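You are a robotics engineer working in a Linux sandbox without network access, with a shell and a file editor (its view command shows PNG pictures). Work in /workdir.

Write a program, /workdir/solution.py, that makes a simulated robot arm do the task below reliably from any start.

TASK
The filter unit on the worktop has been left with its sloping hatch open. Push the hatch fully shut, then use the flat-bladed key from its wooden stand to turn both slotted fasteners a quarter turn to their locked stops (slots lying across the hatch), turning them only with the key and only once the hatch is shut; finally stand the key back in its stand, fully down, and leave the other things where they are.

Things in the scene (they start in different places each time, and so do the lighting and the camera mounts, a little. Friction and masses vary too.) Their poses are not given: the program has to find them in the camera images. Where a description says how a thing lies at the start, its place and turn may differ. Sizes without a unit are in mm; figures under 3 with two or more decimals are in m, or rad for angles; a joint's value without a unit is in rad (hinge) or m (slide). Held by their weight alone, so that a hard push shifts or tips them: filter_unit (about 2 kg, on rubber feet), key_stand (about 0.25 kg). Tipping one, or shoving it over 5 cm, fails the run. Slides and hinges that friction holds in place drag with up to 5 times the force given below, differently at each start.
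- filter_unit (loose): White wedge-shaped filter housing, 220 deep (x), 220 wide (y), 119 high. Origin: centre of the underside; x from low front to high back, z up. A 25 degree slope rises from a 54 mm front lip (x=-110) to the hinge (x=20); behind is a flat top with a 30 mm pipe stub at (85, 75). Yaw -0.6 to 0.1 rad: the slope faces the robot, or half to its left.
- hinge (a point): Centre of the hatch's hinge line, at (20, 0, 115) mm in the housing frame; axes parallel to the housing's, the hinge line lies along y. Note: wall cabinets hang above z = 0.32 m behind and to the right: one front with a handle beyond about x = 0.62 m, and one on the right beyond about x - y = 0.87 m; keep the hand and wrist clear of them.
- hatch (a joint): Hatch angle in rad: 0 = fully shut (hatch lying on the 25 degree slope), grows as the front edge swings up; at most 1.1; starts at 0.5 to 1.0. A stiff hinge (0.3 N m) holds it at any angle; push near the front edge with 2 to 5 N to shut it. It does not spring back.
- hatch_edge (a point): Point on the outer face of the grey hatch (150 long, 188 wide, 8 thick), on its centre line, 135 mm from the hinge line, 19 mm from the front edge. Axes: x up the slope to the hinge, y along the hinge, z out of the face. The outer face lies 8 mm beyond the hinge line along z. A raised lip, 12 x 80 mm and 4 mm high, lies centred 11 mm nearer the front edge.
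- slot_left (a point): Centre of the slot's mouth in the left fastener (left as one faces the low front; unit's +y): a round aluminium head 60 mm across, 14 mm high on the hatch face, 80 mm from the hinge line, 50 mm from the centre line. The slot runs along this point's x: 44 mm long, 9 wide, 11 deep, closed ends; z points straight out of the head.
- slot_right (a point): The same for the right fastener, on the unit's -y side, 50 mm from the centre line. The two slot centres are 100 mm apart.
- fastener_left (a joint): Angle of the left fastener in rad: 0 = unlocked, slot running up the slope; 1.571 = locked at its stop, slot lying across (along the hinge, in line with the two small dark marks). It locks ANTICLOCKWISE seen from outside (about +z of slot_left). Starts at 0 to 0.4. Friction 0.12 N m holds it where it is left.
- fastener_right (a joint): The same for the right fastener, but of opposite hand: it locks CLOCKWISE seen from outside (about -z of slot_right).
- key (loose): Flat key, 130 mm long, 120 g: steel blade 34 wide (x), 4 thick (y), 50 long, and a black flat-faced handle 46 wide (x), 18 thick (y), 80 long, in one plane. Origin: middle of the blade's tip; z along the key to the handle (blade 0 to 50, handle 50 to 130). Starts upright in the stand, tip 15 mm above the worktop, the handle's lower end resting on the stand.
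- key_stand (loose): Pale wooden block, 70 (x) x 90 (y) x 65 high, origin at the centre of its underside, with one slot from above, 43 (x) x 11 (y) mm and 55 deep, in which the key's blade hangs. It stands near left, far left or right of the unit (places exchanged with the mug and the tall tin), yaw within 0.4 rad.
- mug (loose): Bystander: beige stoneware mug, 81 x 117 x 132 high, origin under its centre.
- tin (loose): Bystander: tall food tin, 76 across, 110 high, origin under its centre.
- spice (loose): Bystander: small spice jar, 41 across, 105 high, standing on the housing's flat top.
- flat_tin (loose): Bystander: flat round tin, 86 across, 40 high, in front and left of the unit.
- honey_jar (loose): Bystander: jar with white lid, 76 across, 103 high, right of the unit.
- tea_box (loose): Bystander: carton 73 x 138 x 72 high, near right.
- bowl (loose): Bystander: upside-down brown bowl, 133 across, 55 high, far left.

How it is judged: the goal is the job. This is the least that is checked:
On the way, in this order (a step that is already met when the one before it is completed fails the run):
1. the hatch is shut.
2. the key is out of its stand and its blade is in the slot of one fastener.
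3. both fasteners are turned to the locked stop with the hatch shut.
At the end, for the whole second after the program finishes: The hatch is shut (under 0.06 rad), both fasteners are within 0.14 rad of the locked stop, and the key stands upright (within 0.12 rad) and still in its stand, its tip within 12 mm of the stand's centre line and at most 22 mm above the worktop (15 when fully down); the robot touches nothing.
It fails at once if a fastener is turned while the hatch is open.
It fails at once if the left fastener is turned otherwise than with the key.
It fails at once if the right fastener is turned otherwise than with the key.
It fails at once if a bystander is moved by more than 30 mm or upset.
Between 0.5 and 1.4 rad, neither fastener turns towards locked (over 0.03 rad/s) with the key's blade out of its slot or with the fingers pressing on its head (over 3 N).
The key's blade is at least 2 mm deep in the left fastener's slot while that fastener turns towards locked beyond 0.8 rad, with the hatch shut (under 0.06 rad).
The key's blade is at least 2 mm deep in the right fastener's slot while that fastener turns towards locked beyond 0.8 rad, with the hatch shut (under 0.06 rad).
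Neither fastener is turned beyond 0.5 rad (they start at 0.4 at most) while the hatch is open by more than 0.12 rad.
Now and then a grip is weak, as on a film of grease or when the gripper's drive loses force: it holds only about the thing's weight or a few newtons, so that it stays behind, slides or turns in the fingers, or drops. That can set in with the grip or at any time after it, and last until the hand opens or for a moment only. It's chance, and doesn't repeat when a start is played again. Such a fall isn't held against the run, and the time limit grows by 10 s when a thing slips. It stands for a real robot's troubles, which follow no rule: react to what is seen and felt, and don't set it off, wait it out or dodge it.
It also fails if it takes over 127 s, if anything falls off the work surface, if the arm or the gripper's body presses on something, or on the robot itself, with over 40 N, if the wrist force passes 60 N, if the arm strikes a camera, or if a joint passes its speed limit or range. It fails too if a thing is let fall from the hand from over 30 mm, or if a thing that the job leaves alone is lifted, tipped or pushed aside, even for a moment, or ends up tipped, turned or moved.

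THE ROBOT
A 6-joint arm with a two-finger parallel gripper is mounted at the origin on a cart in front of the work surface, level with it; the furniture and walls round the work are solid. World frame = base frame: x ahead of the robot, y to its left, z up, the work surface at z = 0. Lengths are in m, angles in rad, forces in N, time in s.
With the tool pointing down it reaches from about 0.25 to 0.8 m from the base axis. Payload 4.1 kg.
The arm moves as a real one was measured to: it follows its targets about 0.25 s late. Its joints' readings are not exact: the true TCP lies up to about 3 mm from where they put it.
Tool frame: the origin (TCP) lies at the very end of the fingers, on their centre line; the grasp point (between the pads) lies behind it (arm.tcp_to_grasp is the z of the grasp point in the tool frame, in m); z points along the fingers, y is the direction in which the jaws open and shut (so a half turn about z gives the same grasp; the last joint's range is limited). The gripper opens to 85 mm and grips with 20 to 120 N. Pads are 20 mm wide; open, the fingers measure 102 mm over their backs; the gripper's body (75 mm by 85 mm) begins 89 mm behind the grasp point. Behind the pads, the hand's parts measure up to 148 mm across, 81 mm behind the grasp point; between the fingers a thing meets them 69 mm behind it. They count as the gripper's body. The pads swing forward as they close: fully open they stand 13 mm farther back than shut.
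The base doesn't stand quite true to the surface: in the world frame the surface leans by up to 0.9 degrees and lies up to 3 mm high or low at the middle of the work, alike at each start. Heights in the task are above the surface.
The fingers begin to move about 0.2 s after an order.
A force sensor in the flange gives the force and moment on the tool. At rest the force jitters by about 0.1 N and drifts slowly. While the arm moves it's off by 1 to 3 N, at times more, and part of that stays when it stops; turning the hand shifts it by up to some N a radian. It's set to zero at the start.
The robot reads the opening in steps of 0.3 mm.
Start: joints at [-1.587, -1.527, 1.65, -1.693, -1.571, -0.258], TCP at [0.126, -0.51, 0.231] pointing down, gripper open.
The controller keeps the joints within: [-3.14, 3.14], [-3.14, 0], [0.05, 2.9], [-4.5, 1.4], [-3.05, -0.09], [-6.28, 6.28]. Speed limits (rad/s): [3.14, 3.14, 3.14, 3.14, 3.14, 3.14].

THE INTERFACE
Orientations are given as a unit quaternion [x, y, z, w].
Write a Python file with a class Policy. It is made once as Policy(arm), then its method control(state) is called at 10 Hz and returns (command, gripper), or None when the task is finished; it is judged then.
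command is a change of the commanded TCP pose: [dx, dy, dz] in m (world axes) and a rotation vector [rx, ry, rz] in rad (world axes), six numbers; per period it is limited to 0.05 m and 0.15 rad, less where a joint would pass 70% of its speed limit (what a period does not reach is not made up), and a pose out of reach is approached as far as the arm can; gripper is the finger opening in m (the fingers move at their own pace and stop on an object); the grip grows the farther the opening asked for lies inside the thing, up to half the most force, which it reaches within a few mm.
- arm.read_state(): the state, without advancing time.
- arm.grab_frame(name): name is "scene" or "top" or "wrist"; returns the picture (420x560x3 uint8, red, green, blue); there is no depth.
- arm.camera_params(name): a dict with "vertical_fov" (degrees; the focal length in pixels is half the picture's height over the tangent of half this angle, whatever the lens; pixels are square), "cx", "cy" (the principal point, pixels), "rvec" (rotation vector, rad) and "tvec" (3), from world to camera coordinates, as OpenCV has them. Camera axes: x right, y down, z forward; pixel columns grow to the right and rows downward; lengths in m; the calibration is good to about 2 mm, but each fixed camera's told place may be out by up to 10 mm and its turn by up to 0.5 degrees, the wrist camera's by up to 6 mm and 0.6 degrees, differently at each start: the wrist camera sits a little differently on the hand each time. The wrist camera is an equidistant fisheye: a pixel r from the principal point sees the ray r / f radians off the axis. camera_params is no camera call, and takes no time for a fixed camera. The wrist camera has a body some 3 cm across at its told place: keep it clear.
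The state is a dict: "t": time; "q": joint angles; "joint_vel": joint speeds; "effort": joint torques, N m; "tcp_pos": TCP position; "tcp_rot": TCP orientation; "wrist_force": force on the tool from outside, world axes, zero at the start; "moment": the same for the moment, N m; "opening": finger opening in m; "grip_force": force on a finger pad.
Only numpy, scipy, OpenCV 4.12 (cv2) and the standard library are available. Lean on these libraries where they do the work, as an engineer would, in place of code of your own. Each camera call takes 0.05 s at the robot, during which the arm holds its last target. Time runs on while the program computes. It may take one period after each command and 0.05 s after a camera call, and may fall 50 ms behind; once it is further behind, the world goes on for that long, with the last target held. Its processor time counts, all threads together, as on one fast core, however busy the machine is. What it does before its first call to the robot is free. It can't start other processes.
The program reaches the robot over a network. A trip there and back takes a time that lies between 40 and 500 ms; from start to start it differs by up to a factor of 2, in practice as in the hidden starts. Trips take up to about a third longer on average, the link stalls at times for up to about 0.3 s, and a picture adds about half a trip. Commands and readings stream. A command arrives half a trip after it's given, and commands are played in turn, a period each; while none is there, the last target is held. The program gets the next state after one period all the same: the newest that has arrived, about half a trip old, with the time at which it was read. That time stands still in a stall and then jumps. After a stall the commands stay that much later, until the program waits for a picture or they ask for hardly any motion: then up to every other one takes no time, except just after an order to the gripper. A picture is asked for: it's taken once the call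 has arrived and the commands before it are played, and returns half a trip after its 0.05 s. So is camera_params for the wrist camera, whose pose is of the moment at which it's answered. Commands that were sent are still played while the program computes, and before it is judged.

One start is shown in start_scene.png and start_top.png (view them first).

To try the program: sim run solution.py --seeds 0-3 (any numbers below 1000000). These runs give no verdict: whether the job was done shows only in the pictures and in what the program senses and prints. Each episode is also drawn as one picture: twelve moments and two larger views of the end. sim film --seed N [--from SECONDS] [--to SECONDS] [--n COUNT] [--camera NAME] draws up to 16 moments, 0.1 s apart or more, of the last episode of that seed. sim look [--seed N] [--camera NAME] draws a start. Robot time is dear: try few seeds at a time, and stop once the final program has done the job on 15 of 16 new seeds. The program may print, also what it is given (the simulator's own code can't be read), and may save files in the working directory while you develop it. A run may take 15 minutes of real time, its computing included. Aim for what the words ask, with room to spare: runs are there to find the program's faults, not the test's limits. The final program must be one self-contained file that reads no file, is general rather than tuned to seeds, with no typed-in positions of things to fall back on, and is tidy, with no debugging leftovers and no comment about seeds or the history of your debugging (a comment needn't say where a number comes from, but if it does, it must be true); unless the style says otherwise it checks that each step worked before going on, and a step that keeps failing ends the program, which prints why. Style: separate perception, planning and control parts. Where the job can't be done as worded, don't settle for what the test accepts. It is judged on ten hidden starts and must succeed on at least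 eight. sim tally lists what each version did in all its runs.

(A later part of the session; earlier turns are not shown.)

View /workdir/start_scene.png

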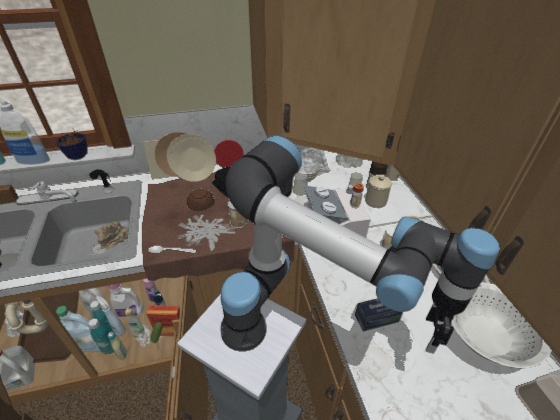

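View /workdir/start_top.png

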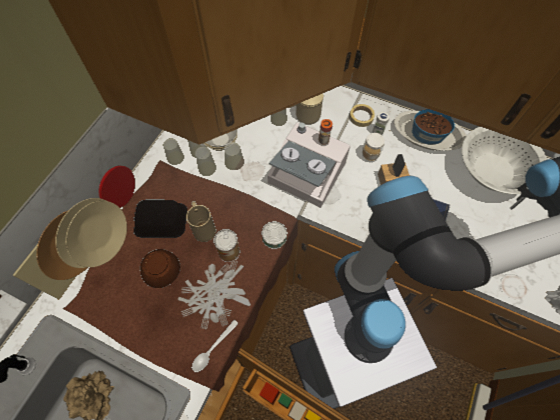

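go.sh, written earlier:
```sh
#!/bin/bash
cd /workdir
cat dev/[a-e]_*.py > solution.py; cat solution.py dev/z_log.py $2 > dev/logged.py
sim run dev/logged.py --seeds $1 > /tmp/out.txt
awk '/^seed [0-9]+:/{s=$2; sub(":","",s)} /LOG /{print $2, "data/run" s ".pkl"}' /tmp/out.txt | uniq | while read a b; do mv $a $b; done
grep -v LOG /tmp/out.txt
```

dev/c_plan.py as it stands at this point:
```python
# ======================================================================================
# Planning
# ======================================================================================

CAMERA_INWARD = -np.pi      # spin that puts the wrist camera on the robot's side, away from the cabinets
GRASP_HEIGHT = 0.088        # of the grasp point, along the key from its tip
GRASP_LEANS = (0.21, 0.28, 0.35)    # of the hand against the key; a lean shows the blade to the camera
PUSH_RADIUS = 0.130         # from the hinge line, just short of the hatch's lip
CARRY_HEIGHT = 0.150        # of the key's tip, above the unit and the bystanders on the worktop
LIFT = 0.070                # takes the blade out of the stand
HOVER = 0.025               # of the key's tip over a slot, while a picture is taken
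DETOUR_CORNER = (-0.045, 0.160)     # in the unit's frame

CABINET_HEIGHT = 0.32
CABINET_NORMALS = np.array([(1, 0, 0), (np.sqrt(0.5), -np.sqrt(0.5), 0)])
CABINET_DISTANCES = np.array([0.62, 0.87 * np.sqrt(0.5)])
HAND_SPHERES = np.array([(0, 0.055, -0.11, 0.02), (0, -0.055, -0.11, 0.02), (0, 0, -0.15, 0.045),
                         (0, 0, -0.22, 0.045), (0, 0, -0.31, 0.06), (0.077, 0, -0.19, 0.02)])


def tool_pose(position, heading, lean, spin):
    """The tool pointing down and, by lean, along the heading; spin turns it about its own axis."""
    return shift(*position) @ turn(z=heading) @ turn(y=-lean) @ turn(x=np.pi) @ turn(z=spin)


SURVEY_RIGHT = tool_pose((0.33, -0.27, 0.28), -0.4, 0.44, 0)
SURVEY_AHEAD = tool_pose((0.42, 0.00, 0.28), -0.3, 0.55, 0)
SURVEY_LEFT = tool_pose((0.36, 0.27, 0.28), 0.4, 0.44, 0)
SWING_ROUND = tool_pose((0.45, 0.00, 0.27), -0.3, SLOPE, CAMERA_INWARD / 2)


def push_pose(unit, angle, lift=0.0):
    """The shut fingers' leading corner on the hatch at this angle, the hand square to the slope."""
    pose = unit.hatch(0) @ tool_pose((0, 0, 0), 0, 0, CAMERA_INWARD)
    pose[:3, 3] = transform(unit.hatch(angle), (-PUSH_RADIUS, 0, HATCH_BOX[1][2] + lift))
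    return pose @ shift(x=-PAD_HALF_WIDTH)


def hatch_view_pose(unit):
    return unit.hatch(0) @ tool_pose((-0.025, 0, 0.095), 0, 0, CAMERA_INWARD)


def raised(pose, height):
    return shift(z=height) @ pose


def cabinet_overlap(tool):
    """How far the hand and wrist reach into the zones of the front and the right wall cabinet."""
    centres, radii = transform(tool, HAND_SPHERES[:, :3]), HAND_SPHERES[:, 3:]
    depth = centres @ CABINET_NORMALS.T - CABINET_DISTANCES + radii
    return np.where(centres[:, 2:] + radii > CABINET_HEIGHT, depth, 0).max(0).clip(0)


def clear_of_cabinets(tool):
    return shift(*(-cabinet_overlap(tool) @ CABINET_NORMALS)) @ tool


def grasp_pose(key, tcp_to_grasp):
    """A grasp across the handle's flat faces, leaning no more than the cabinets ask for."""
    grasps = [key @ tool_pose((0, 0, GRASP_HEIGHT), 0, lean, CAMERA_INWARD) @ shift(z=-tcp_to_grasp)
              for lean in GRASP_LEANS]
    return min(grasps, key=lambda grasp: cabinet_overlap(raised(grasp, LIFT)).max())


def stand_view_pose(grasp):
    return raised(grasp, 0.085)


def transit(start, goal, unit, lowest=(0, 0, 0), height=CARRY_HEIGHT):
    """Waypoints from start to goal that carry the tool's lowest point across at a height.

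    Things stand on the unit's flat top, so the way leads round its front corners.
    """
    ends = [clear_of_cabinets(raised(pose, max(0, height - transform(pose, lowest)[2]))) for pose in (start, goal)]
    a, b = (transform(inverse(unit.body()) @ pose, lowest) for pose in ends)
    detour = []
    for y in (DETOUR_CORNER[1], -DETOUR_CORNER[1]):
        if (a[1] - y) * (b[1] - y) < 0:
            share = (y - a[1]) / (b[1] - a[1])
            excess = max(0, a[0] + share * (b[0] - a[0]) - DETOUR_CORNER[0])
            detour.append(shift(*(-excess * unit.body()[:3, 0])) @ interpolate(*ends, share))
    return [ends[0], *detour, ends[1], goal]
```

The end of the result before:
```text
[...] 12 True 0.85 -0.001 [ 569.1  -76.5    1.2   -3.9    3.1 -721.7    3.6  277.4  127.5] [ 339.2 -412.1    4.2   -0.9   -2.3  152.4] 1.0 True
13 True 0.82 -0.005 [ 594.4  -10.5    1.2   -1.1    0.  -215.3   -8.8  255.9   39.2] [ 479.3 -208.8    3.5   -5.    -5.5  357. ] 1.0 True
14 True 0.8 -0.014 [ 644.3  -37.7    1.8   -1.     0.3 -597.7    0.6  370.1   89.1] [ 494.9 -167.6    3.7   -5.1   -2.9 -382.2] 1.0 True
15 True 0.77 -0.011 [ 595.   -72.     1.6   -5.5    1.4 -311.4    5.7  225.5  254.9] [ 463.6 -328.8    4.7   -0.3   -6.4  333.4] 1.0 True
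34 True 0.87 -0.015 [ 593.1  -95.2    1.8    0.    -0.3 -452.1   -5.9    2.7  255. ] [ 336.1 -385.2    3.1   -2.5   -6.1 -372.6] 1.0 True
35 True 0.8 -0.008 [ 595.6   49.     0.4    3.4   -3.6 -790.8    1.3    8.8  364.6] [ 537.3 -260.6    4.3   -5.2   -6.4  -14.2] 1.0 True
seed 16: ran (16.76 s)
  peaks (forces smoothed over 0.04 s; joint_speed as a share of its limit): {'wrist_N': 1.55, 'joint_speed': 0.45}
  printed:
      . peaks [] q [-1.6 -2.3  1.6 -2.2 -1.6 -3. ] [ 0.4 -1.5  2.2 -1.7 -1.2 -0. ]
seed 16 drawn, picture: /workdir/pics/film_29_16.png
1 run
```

```bash
cd /workdir; cat > dev/t8.py <<'E'
__name__='x';exec(open('dev/t5.py').read())
P,L,C=load(16);sc=Scene(C['wrist']);mk=lambda p,im=None:sc.view(p['im'] if im is None else im,T(p['st']),p['st']['opening'])
sc.survey(mk(P[0]),False)
print('false:',find_stand(mk(P[2])),find_stand(mk(P[3])))
def paint(p,st):
    v=mk(p);im=p['im'].copy()
    for fr,box,col in((st.body(),STAND_BOX,(200,150,90)),(st.seat(),HANDLE_BOX,(14,14,15))):
        e=v.eye_in(fr);c=corners(box)
        for ax in range(3):
            for i in (0,1):
                if (e[ax]-box[i][ax])*(2*i-1)>0:
                    q=transform(fr,c[c[:,ax]==box[i][ax]]);q=((q[:,None]+q)/2).reshape(-1,3)
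                    big=np.zeros((420*4,560*4),'u1');cv2.fillConvexPoly(big,cv2.convexHull(np.rint(v.project(q)*4+1.5).astype('i4')),255)
                    a=cv2.resize(big,(560,420),interpolation=cv2.INTER_AREA)[...,None]/255
                    im=(im*(1-a)+a*np.array(col)*(.4,.6,1)[ax]).astype('u1')
    im[v.hand>0]=p['im'][v.hand>0];return im
ims=[]
for x in ((.42,.33,.3),(.53,.39,-.3),(.38,.27,0),(.58,.36,.1),(.5,.45,.4),(.34,.33,-.4)):
    v=mk(P[2],paint(P[2],Stand(*x)));f=find_stand(v);print(x,f and f.x);ims.append(draw(v,[f],1))
sheet(ims,3)
E
python3 dev/t8.py
```

View /tmp/a.png

```text
false: None None
(0.42, 0.33, 0.3) [ 0.42   0.33   0.001 -0.001  0.002  0.3  ]
(0.53, 0.39, -0.3) [ 0.529  0.389  0.001  0.     0.001 -0.299]
(0.38, 0.27, 0) [ 0.38   0.27   0.001  0.    -0.    -0.   ]
(0.58, 0.36, 0.1) [ 0.579  0.36   0.001 -0.     0.001  0.11 ]
(0.5, 0.45, 0.4) [ 0.499  0.449  0.002 -0.001  0.     0.403]
(0.34, 0.33, -0.4) [ 0.34   0.331 -0.     0.002 -0.001 -0.4  ]
```

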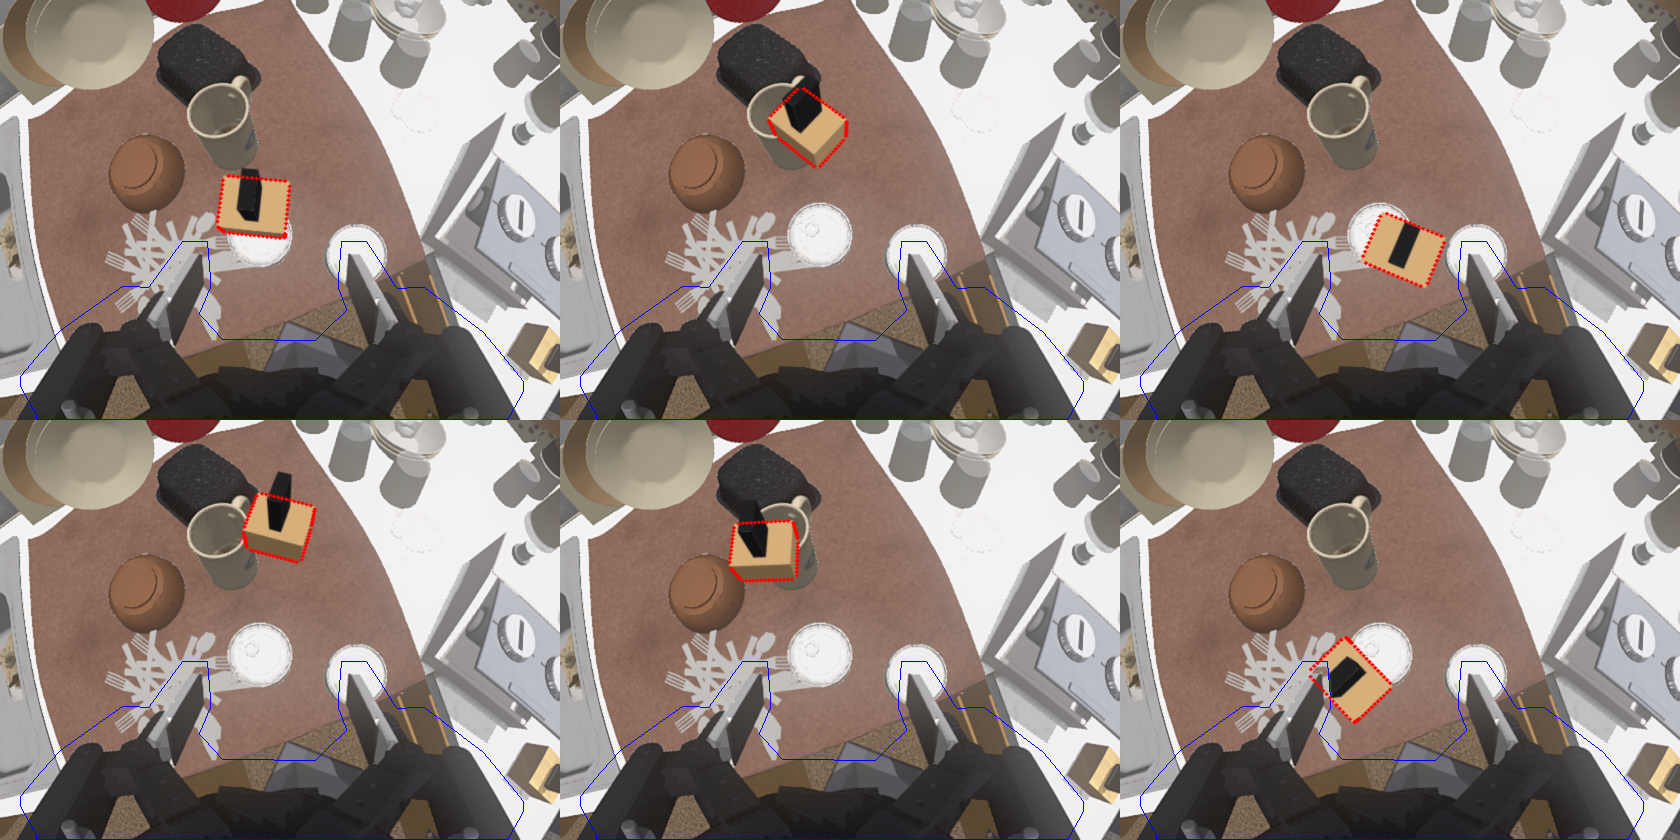

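```bash
cd /workdir; sed -i 's/tool_pose((0.33, -0.27, 0.28)/tool_pose((0.31, -0.27, 0.28)/' dev/c_plan.py; dev/go.sh 20-27 | cut -c1-200 | grep -v -e 'drawn' -e ' grip \[' -e ' tip '
```

```text
seed 20: ran (70.72 s, 1.43 s of it while the program computed)
  peaks (forces smoothed over 0.04 s; joint_speed as a share of its limit): {'wrist_N': 27.16, 'joint_speed': 0.55}
  printed:
      . 6.1 unit [ 0.5803 -0.036  -0.0017 -0.0005  0.0003 -0.2389  0.7419  0.3514  0.3585] stand [ 0.457  -0.3038  0.0012 -0.0044 -0.0036  0.2313] 0.9281
      . 17.2 shut [-9.2688  2.0416  7.9846] [-0.0017 -0.0002 -0.0015]
      . 19.8 unit [ 0.5838 -0.038  -0.0006 -0.0078  0.0019 -0.2475  0.0096  0.3724  0.3532] 0.8079 0.0095
      . 22.5 unit [ 0.5821 -0.0384  0.0008 -0.0101  0.0024 -0.2541 -0.0066  0.3709  0.3467] stand [ 0.4598 -0.3043  0.0033 -0.0042 -0.0068  0.2295] cam [-0.0013  0.0017  0.0008  0.0119  0.0027  0.0044
      . 30.7 hover [ 0.5816 -0.0386  0.0008 -0.0104  0.0025 -0.2545 -0.0075  0.3713  0.3519] 0.9137
      . 39.3 turn 0.1946 0.417 1.7609 [-0.2814 -0.1346  1.5627] 0.0169 59.9785
      . 41.6 after [ 0.5812 -0.0387  0.0005 -0.0101  0.0023 -0.2541 -0.0118  0.3707  1.5945] 0.8933
      . 45.3 hover [ 0.5819 -0.038   0.0008 -0.0105  0.0025 -0.2482 -0.0074  0.3671  1.5758] 0.9143
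      . 53.9 turn 0.4185 0.6188 1.7756 [-2.2884  0.7902  1.7768] 0.0169 60.1212
      . 56.2 after [ 0.5815 -0.0377  0.0006 -0.0101  0.0024 -0.2515 -0.0085  1.5806  1.5717] 0.8323
      . 66.1 down [-1.0683  1.3651  8.8185] [ 0.0002 -0.0003 -0.0008]
      . 68.9 final [-0.0011  0.0016  1.     -0.0007 -0.0004 -0.0007]
    done: hatch shut, both fasteners locked, key in its stand
      . peaks [(18, 24), (66, 21)] q [-1.6 -2.3  1.6 -2.9 -1.8 -5. ] [-0.2 -1.4  2.5 -1.7 -1.2 -0. ]
seed 21: ran (78.12 s, 1.48 s of it while the program computed)
  peaks (forces smoothed over 0.04 s; joint_speed as a share of its limit): {'wrist_N': 23.18, 'joint_speed': 0.61}
  printed:
      . 6.6 unit [ 0.5609 -0.015  -0.0025 -0.005   0.0045 -0.6898  0.7907  0.0245  0.2042] stand [ 0.4758 -0.2767  0.0025 -0.0048 -0.0062  0.2887] 0.9096
      . 17.7 shut [-6.5948  3.1668  6.1586] [-0.0016  0.0004 -0.0022]
      . 20.2 unit [ 0.5634 -0.0149  0.001  -0.0006  0.0002 -0.6867 -0.0084  0.016   0.2049] 0.8222 -0.0086
      . 23.3 unit [ 0.5625 -0.0149  0.001  -0.0016  0.001  -0.688   0.0011  0.0177  0.2033] stand [ 0.477  -0.2759  0.0043 -0.0051 -0.0045  0.2864] cam [-0.0003  0.0023  0.0016  0.0041 -0.0048  0.0003
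    no firm grip on the key; gripping again
      . 34.3 hover [ 0.5625 -0.0148  0.0009 -0.0015  0.0009 -0.6837 -0.0011  0.0169  0.2059] 0.7883
      . 44.0 turn 0.4843 0.7153 1.7902 [-1.0253  0.0523  2.5355] 0.0169 60.3705
      . 46.4 after [ 0.5625 -0.0157  0.0007 -0.0021  0.0011 -0.6885 -0.0099  0.0187  1.5648] 0.8874
      . 49.7 hover [ 0.563  -0.0158  0.0008 -0.0018  0.001  -0.686  -0.0041  0.0141  1.5669] 0.8897
      . 59.6 turn 0.469 0.7086 1.788 [-3.4141  2.3752  1.084 ] 0.0169 60.1996
      . 62.0 after [ 0.5633 -0.0148  0.0006 -0.0017  0.0005 -0.6855 -0.0153  1.5735  1.5826] 0.9463
      . 73.3 down [-1.847   2.5912 11.1457] [ 0.0003 -0.0004 -0.0008]
      . 76.2 final [-0.0008  0.0014  1.     -0.0005 -0.0003 -0.0009]
    done: hatch shut, both fasteners locked, key in its stand
      . peaks [(18, 19), (22, 9), (74, 22)] q [-1.6 -2.3  1.6 -2.7 -2.1 -4.4] [ 0.2 -1.4  2.4 -1.7 -1.2 -0. ]
seed 22: ran (79.94 s, 1.4 s of it while the program computed)
  peaks (forces smoothed over 0.04 s; joint_speed as a share of its limit): {'wrist_N': 36.54, 'joint_speed': 0.52}
  printed:
      . 7.0 unit [ 0.5658 -0.0246  0.0032 -0.0117  0.0055 -0.4654  0.693   0.0689  0.2072] stand [ 0.3879 -0.1773 -0.002  -0.0018 -0.0001 -0.0483] 0.872
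      . 19.3 shut [-7.9296  2.679   5.884 ] [-0.0003  0.0002  0.0025]
      . 22.2 unit [ 0.5681 -0.0239  0.0004 -0.0004  0.0001 -0.4599 -0.0114  0.0826  0.1895] 0.7598 -0.0115
      . 25.3 unit [ 0.5676 -0.0228  0.0016  0.0041 -0.0024 -0.4624 -0.0117  0.0794  0.1995] stand [ 0.3875 -0.178   0.0019 -0.002  -0.0009 -0.0477] cam [-0.0013 -0.0007 -0.002   0.0024 -0.0009  0.0053
      . 34.1 hover [ 0.5678 -0.0223  0.0012  0.0042 -0.0025 -0.4564 -0.0173  0.0777  0.1982] 0.8841
      . 44.0 turn 0.1432 0.4536 1.7698 [-0.9809  0.2317  1.8324] 0.0169 59.5573
      . 46.6 after [ 0.5668 -0.0231  0.0013  0.0036 -0.0022 -0.4601 -0.0162  0.0804  1.6008] 0.8146
      . 50.4 hover [ 0.5677 -0.0234  0.0013  0.004  -0.0022 -0.4563 -0.011   0.0746  1.5647] 0.8759
      . 60.6 turn 0.1306 0.3563 1.7706 [-2.7535  1.5831  1.2196] 0.0169 59.4166
      . 63.1 after [ 0.5678 -0.0222  0.001   0.004  -0.0026 -0.4588 -0.0229  1.5794  1.5722] 0.9108
      . 74.6 down [-2.9789  1.938  12.6814] [ 0.0004 -0.0002 -0.0009]
      . 77.8 final [-0.0007  0.0023  1.     -0.0011 -0.0003 -0.0008]
    done: hatch shut, both fasteners locked, key in its stand
      . peaks [(20, 36), (75, 30)] q [-1.6 -2.3  1.6 -2.8 -2.  -4.7] [ 0.  -1.5  2.5 -1.7 -1.2 -0. ]
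seed 23: ran (98.6 s, 1.33 s of it while the program computed)
  peaks (forces smoothed over 0.04 s; joint_speed as a share of its limit): {'wrist_N': 30.83, 'joint_speed': 0.36}
  printed:
      . 6.5 unit [ 0.5789 -0.0551 -0.0013 -0.0098  0.002  -0.1796  0.7271  0.1657  0.268 ] stand [ 0.3406 -0.2885  0.0013 -0.0065 -0.0078 -0.3328] 0.9398
      . 18.2 shut [-11.2464   2.3798   9.9784] [-0.0015  0.0001 -0.001 ]
      . 20.8 unit [ 0.5836 -0.0529 -0.0003  0.0009 -0.0002 -0.1722  0.0068  0.1725  0.2649] 0.8701 0.0068
      . 23.7 unit [ 0.5823 -0.0531 -0.0003  0.0003 -0.0001 -0.1772  0.01    0.1749  0.2597] stand [ 0.3429 -0.2884  0.0024 -0.0068 -0.0103 -0.3342] cam [-0.0009 -0.0011  0.0033  0.0091 -0.0028 -0.0008
      . 31.8 moved False True [-0.2099  0.0024 -0.9777  0.0198  0.0001  0.0679] 0.0175 35.4975
    the grip has gone weak; taking a new grip
      . 34.7 moved False True [-0.2099  0.0024 -0.9777  0.0198  0.0001  0.0679] 0.0175 35.5348
      . 43.2 down [0.1544 1.9948 4.9576] [ 0.0002 -0.     -0.0022]
      . 46.3 final [-0.0006  0.0002  1.     -0.0012 -0.0001 -0.0009]
      . 54.5 hover [ 0.5827 -0.0534 -0.0005  0.0006 -0.0003 -0.1805  0.0038  0.1751  0.2557] 0.9058
      . 64.1 turn 0.5024 0.7026 1.7787 [-2.741  -2.0323  3.1926] 0.0169 59.9512
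      . 66.4 after [ 0.5819 -0.0543 -0.0005 -0.     -0.0002 -0.1813  0.0054  0.1753  1.5783] 0.8867
      . 70.2 hover [ 0.5821 -0.0532 -0.0003  0.0003 -0.     -0.175   0.0113  0.1749  1.5789] 0.8414
      . 79.8 turn 0.1677 0.4328 1.7767 [-3.5986  0.3073  1.4844] 0.0169 59.5007
      . 82.2 after [ 0.5816 -0.0529 -0.0006  0.0001 -0.0002 -0.1807  0.0037  1.5555  1.5697] 0.8954
      . 93.5 down [-1.7062  2.4976 12.5134] [ 0.0004 -0.0002 -0.0007]
      . 96.7 final [-0.0001 -0.0003  1.     -0.0007 -0.0003 -0.0007]
    done: hatch shut, both fasteners locked, key in its stand
      . peaks [(19, 27), (94, 27)] q [-1.6 -2.3  1.6 -2.8 -1.7 -5.2] [-0.3 -1.5  2.5 -1.7 -1.2 -0. ]
seed 24: ran (71.27 s, 1.3 s of it while the program computed)
  peaks (forces smoothed over 0.04 s; joint_speed as a share of its limit): {'wrist_N': 22.93, 'joint_speed': 0.57}
  printed:
      . 6.2 unit [ 0.6147 -0.0282 -0.0019 -0.0035  0.0035 -0.7265  0.9331  0.3606  0.0893] stand [ 0.4328 -0.2009  0.0005 -0.0006 -0.0027  0.1765] 0.9107
      . 15.8 shut [-6.7204  3.2493  6.875 ] [-0.0009  0.0002 -0.003 ]
      . 18.3 unit [ 0.6157 -0.0289  0.0005  0.0024 -0.0023 -0.7158 -0.0009  0.3588  0.0859] 0.8478 -0.0011
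      . 21.0 unit [ 0.6152 -0.0283  0.0009  0.0034 -0.0032 -0.7201  0.0043  0.3581  0.0861] stand [ 0.4332 -0.2018  0.0036 -0.0044 -0.0065  0.1722] cam [ 0.0033  0.0055 -0.0007  0.0018  0.0038  0.0061
      . 29.4 hover [ 0.6153 -0.0284  0.0008  0.0033 -0.0035 -0.7212 -0.004   0.3572  0.0834] 0.9441
      . 38.7 turn 0.2451 0.4722 1.7719 [-1.6015 -0.7643  2.3312] 0.0169 59.9054
      . 41.0 after [ 0.6147 -0.0291  0.0008  0.0027 -0.0031 -0.7261 -0.0045  0.3595  1.5703] 0.9333
      . 44.6 hover [ 0.615  -0.0283  0.0012  0.0033 -0.003  -0.7236  0.009   0.3546  1.5706] 0.9
      . 53.9 turn 0.3819 0.6276 1.786 [-3.0429 -0.0046  0.6736] 0.0169 59.7917
      . 56.2 after [ 0.6154 -0.0281  0.0007  0.0032 -0.0036 -0.7221 -0.0076  1.5836  1.5758] 0.9416
      . 66.5 down [-1.6962  1.2434  9.791 ] [ 0.0003 -0.0003 -0.001 ]
      . 69.3 final [-0.0006  0.0014  1.     -0.0007 -0.0004 -0.0007]
    done: hatch shut, both fasteners locked, key in its stand
      . peaks [(16, 20), (67, 21)] q [-1.6 -2.3  1.6 -2.7 -2.1 -4.4] [ 0.1 -1.4  2.3 -1.7 -1.2 -0. ]
seed 25: ran (70.32 s, 1.2 s of it while the program computed)
  peaks (forces smoothed over 0.04 s; joint_speed as a share of its limit): {'wrist_N': 26.8, 'joint_speed': 0.53}
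  printed:
      . 6.1 unit [ 0.6108 -0.0069 -0.001  -0.0061  0.0053 -0.6961  0.4727  0.1381  0.1825] stand [ 0.5215 -0.2051  0.003  -0.0034 -0.0037  0.152 ] 0.8824
      . 14.8 shut [-9.1527  4.018   8.9067] [-0.0004  0.0001 -0.0018]
      . 17.4 unit [ 0.6127 -0.0064  0.0007  0.0009 -0.001  -0.6833 -0.0006  0.1408  0.1936] 0.8343 -0.0007
      . 20.1 unit [ 0.6123 -0.0062  0.0013  0.0001 -0.0004 -0.6854  0.0024  0.1414  0.1913] stand [ 0.5215 -0.205   0.0043 -0.0051 -0.0029  0.1475] cam [ 0.0023 -0.0018 -0.0005  0.0023  0.0059  0.007 
      . 28.4 hover [ 0.6123 -0.0065  0.0011  0.0001 -0.0006 -0.6892 -0.004   0.1412  0.1917] 0.8921
      . 37.7 turn 0.3199 0.5844 1.774 [-0.3307 -0.6037  1.1534] 0.0169 59.8793
      . 40.0 after [ 0.6117 -0.0069  0.0014 -0.0002 -0.0002 -0.6892  0.0007  0.1401  1.5672] 0.8571
      . 43.4 hover [ 0.6123 -0.007   0.0012 -0.0004 -0.0001 -0.6884 -0.0007  0.1361  1.5751] 0.9091
      . 53.0 turn 0.4862 0.7697 1.794 [-3.7343  1.9375  1.297 ] 0.0169 60.1792
      . 55.4 after [ 0.6122 -0.0061  0.0011 -0.0002 -0.0006 -0.6876 -0.009   1.579   1.5792] 0.9245
      . 65.7 down [-2.7261  1.2205  8.7599] [ 0.0003 -0.0002 -0.001 ]
      . 68.5 final [-0.0009  0.0004  1.     -0.0008 -0.0001 -0.0009]
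    done: hatch shut, both fasteners locked, key in its stand
      . peaks [(15, 28), (66, 19)] q [-1.6 -2.3  1.6 -2.7 -2.1 -4.4] [ 0.2 -1.4  2.3 -1.7 -1.2 -0. ]
seed 26: ran (67.42 s, 1.31 s of it while the program computed)
  peaks (forces smoothed over 0.04 s; joint_speed as a share of its limit): {'wrist_N': 28.43, 'joint_speed': 0.38}
  printed:
      . 5.8 unit [ 0.5774 -0.0921 -0.0005 -0.0018  0.0005 -0.2303  0.5409  0.1983  0.2828] stand [ 0.4917 -0.2725  0.0018 -0.0031 -0.004  -0.0071] 0.9527
      . 15.7 shut [-10.5332   2.7644   8.6328] [-0.0007 -0.0001 -0.0002]
      . 18.1 unit [ 0.582  -0.093   0.0001 -0.0021  0.0004 -0.2264  0.0138  0.2008  0.2877] 0.7216 0.0137
      . 20.5 unit [ 0.5809 -0.0933  0.0008 -0.0071  0.0015 -0.2299  0.0064  0.1987  0.2812] stand [ 0.4934 -0.2735  0.0035 -0.0054 -0.0056 -0.0103] cam [-0.0008 -0.0032  0.0004  0.0092  0.0072 -0.0035
      . 28.0 hover [ 0.5807 -0.0935  0.0007 -0.0069  0.0015 -0.2314  0.0066  0.1972  0.2827] 0.8561
      . 36.9 turn 0.3559 0.6427 1.7908 [-2.2859 -0.9402  3.2399] 0.0169 60.4742
      . 39.0 after [ 0.5804 -0.0947  0.0003 -0.0072  0.0012 -0.2331 -0.0059  0.1979  1.5902] 0.8301
      . 42.4 hover [ 0.5813 -0.0943  0.0004 -0.0073  0.0014 -0.2338 -0.0019  0.1943  1.5767] 0.8897
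      . 51.2 turn 0.3389 0.6619 1.7863 [-4.3128  2.1004  2.9651] 0.0169 60.247
      . 53.4 after [ 0.5805 -0.0929  0.0004 -0.0069  0.0012 -0.2325 -0.0034  1.5783  1.5738] 0.8671
      . 63.1 down [-1.2837  2.3743 12.6483] [ 0.0005 -0.0004 -0.0007]
      . 65.7 final [-0.0011 -0.0005  1.     -0.0007 -0.0003 -0.0008]
    done: hatch shut, both fasteners locked, key in its stand
      . peaks [(16, 28), (63, 20)] q [-1.6 -2.3  1.6 -2.8 -1.7 -5.2] [-0.3 -1.4  2.4 -1.7 -1.2 -0. ]
seed 27: ran (76.36 s, 1.27 s of it while the program computed)
  peaks (forces smoothed over 0.04 s; joint_speed as a share of its limit): {'wrist_N': 22.28, 'joint_speed': 0.52}
  printed:
      . 6.9 unit [ 0.6251 -0.0247 -0.001  -0.0071  0.0054 -0.6327  0.9374  0.314   0.0058] stand [ 0.4626 -0.1782  0.0022  0.0007 -0.0034 -0.0673] 0.9107
      . 17.4 shut [-6.9591  2.095   7.2245] [-0.0012  0.0003 -0.0028]
      . 20.2 unit [ 0.6256 -0.0237  0.001  -0.009   0.0063 -0.628  -0.0189  0.3109 -0.0017] 0.8833 -0.0191
      . 23.0 unit [ 0.6252 -0.0222  0.0028 -0.0015  0.0005 -0.622  -0.0183  0.3053  0.0033] stand [ 0.4635 -0.1766  0.0033 -0.0025 -0.0021 -0.0773] cam [-0.0032  0.0015 -0.0019  0.002  -0.0064  0.0031
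      . 31.8 hover [ 0.6254 -0.0222  0.0024 -0.0015  0.0004 -0.6244 -0.0245  0.307   0.0017] 0.9
      . 41.8 turn 0.0823 0.3392 1.7626 [-2.1521  0.3241  0.6343] 0.0169 59.889
      . 44.2 after [ 0.6248 -0.0232  0.0024 -0.002   0.0005 -0.6273 -0.0289  0.3105  1.5785] 0.9128
      . 48.1 hover [ 0.6249 -0.0227  0.0026 -0.0017  0.0009 -0.6238 -0.0161  0.3013  1.5724] 0.8529
      . 57.4 turn 0.0902 0.2993 1.7608 [-2.6255  0.3135  0.2188] 0.0169 59.7194
      . 60.0 after [ 0.6253 -0.0217  0.0023 -0.0015  0.0002 -0.6243 -0.0297  1.569   1.5783] 0.947
      . 71.3 down [-1.5954  1.7814 10.5126] [ 0.0003 -0.0001 -0.0009]
      . 74.3 final [-0.001   0.0034  1.     -0.0009 -0.0004 -0.0007]
    done: hatch shut, both fasteners locked, key in its stand
      . peaks [(18, 20), (72, 24)] q [-1.6 -2.3  1.6 -2.8 -2.1 -4.5] [ 0.1 -1.4  2.3 -1.7 -1.2 -0. ]
8 run
```

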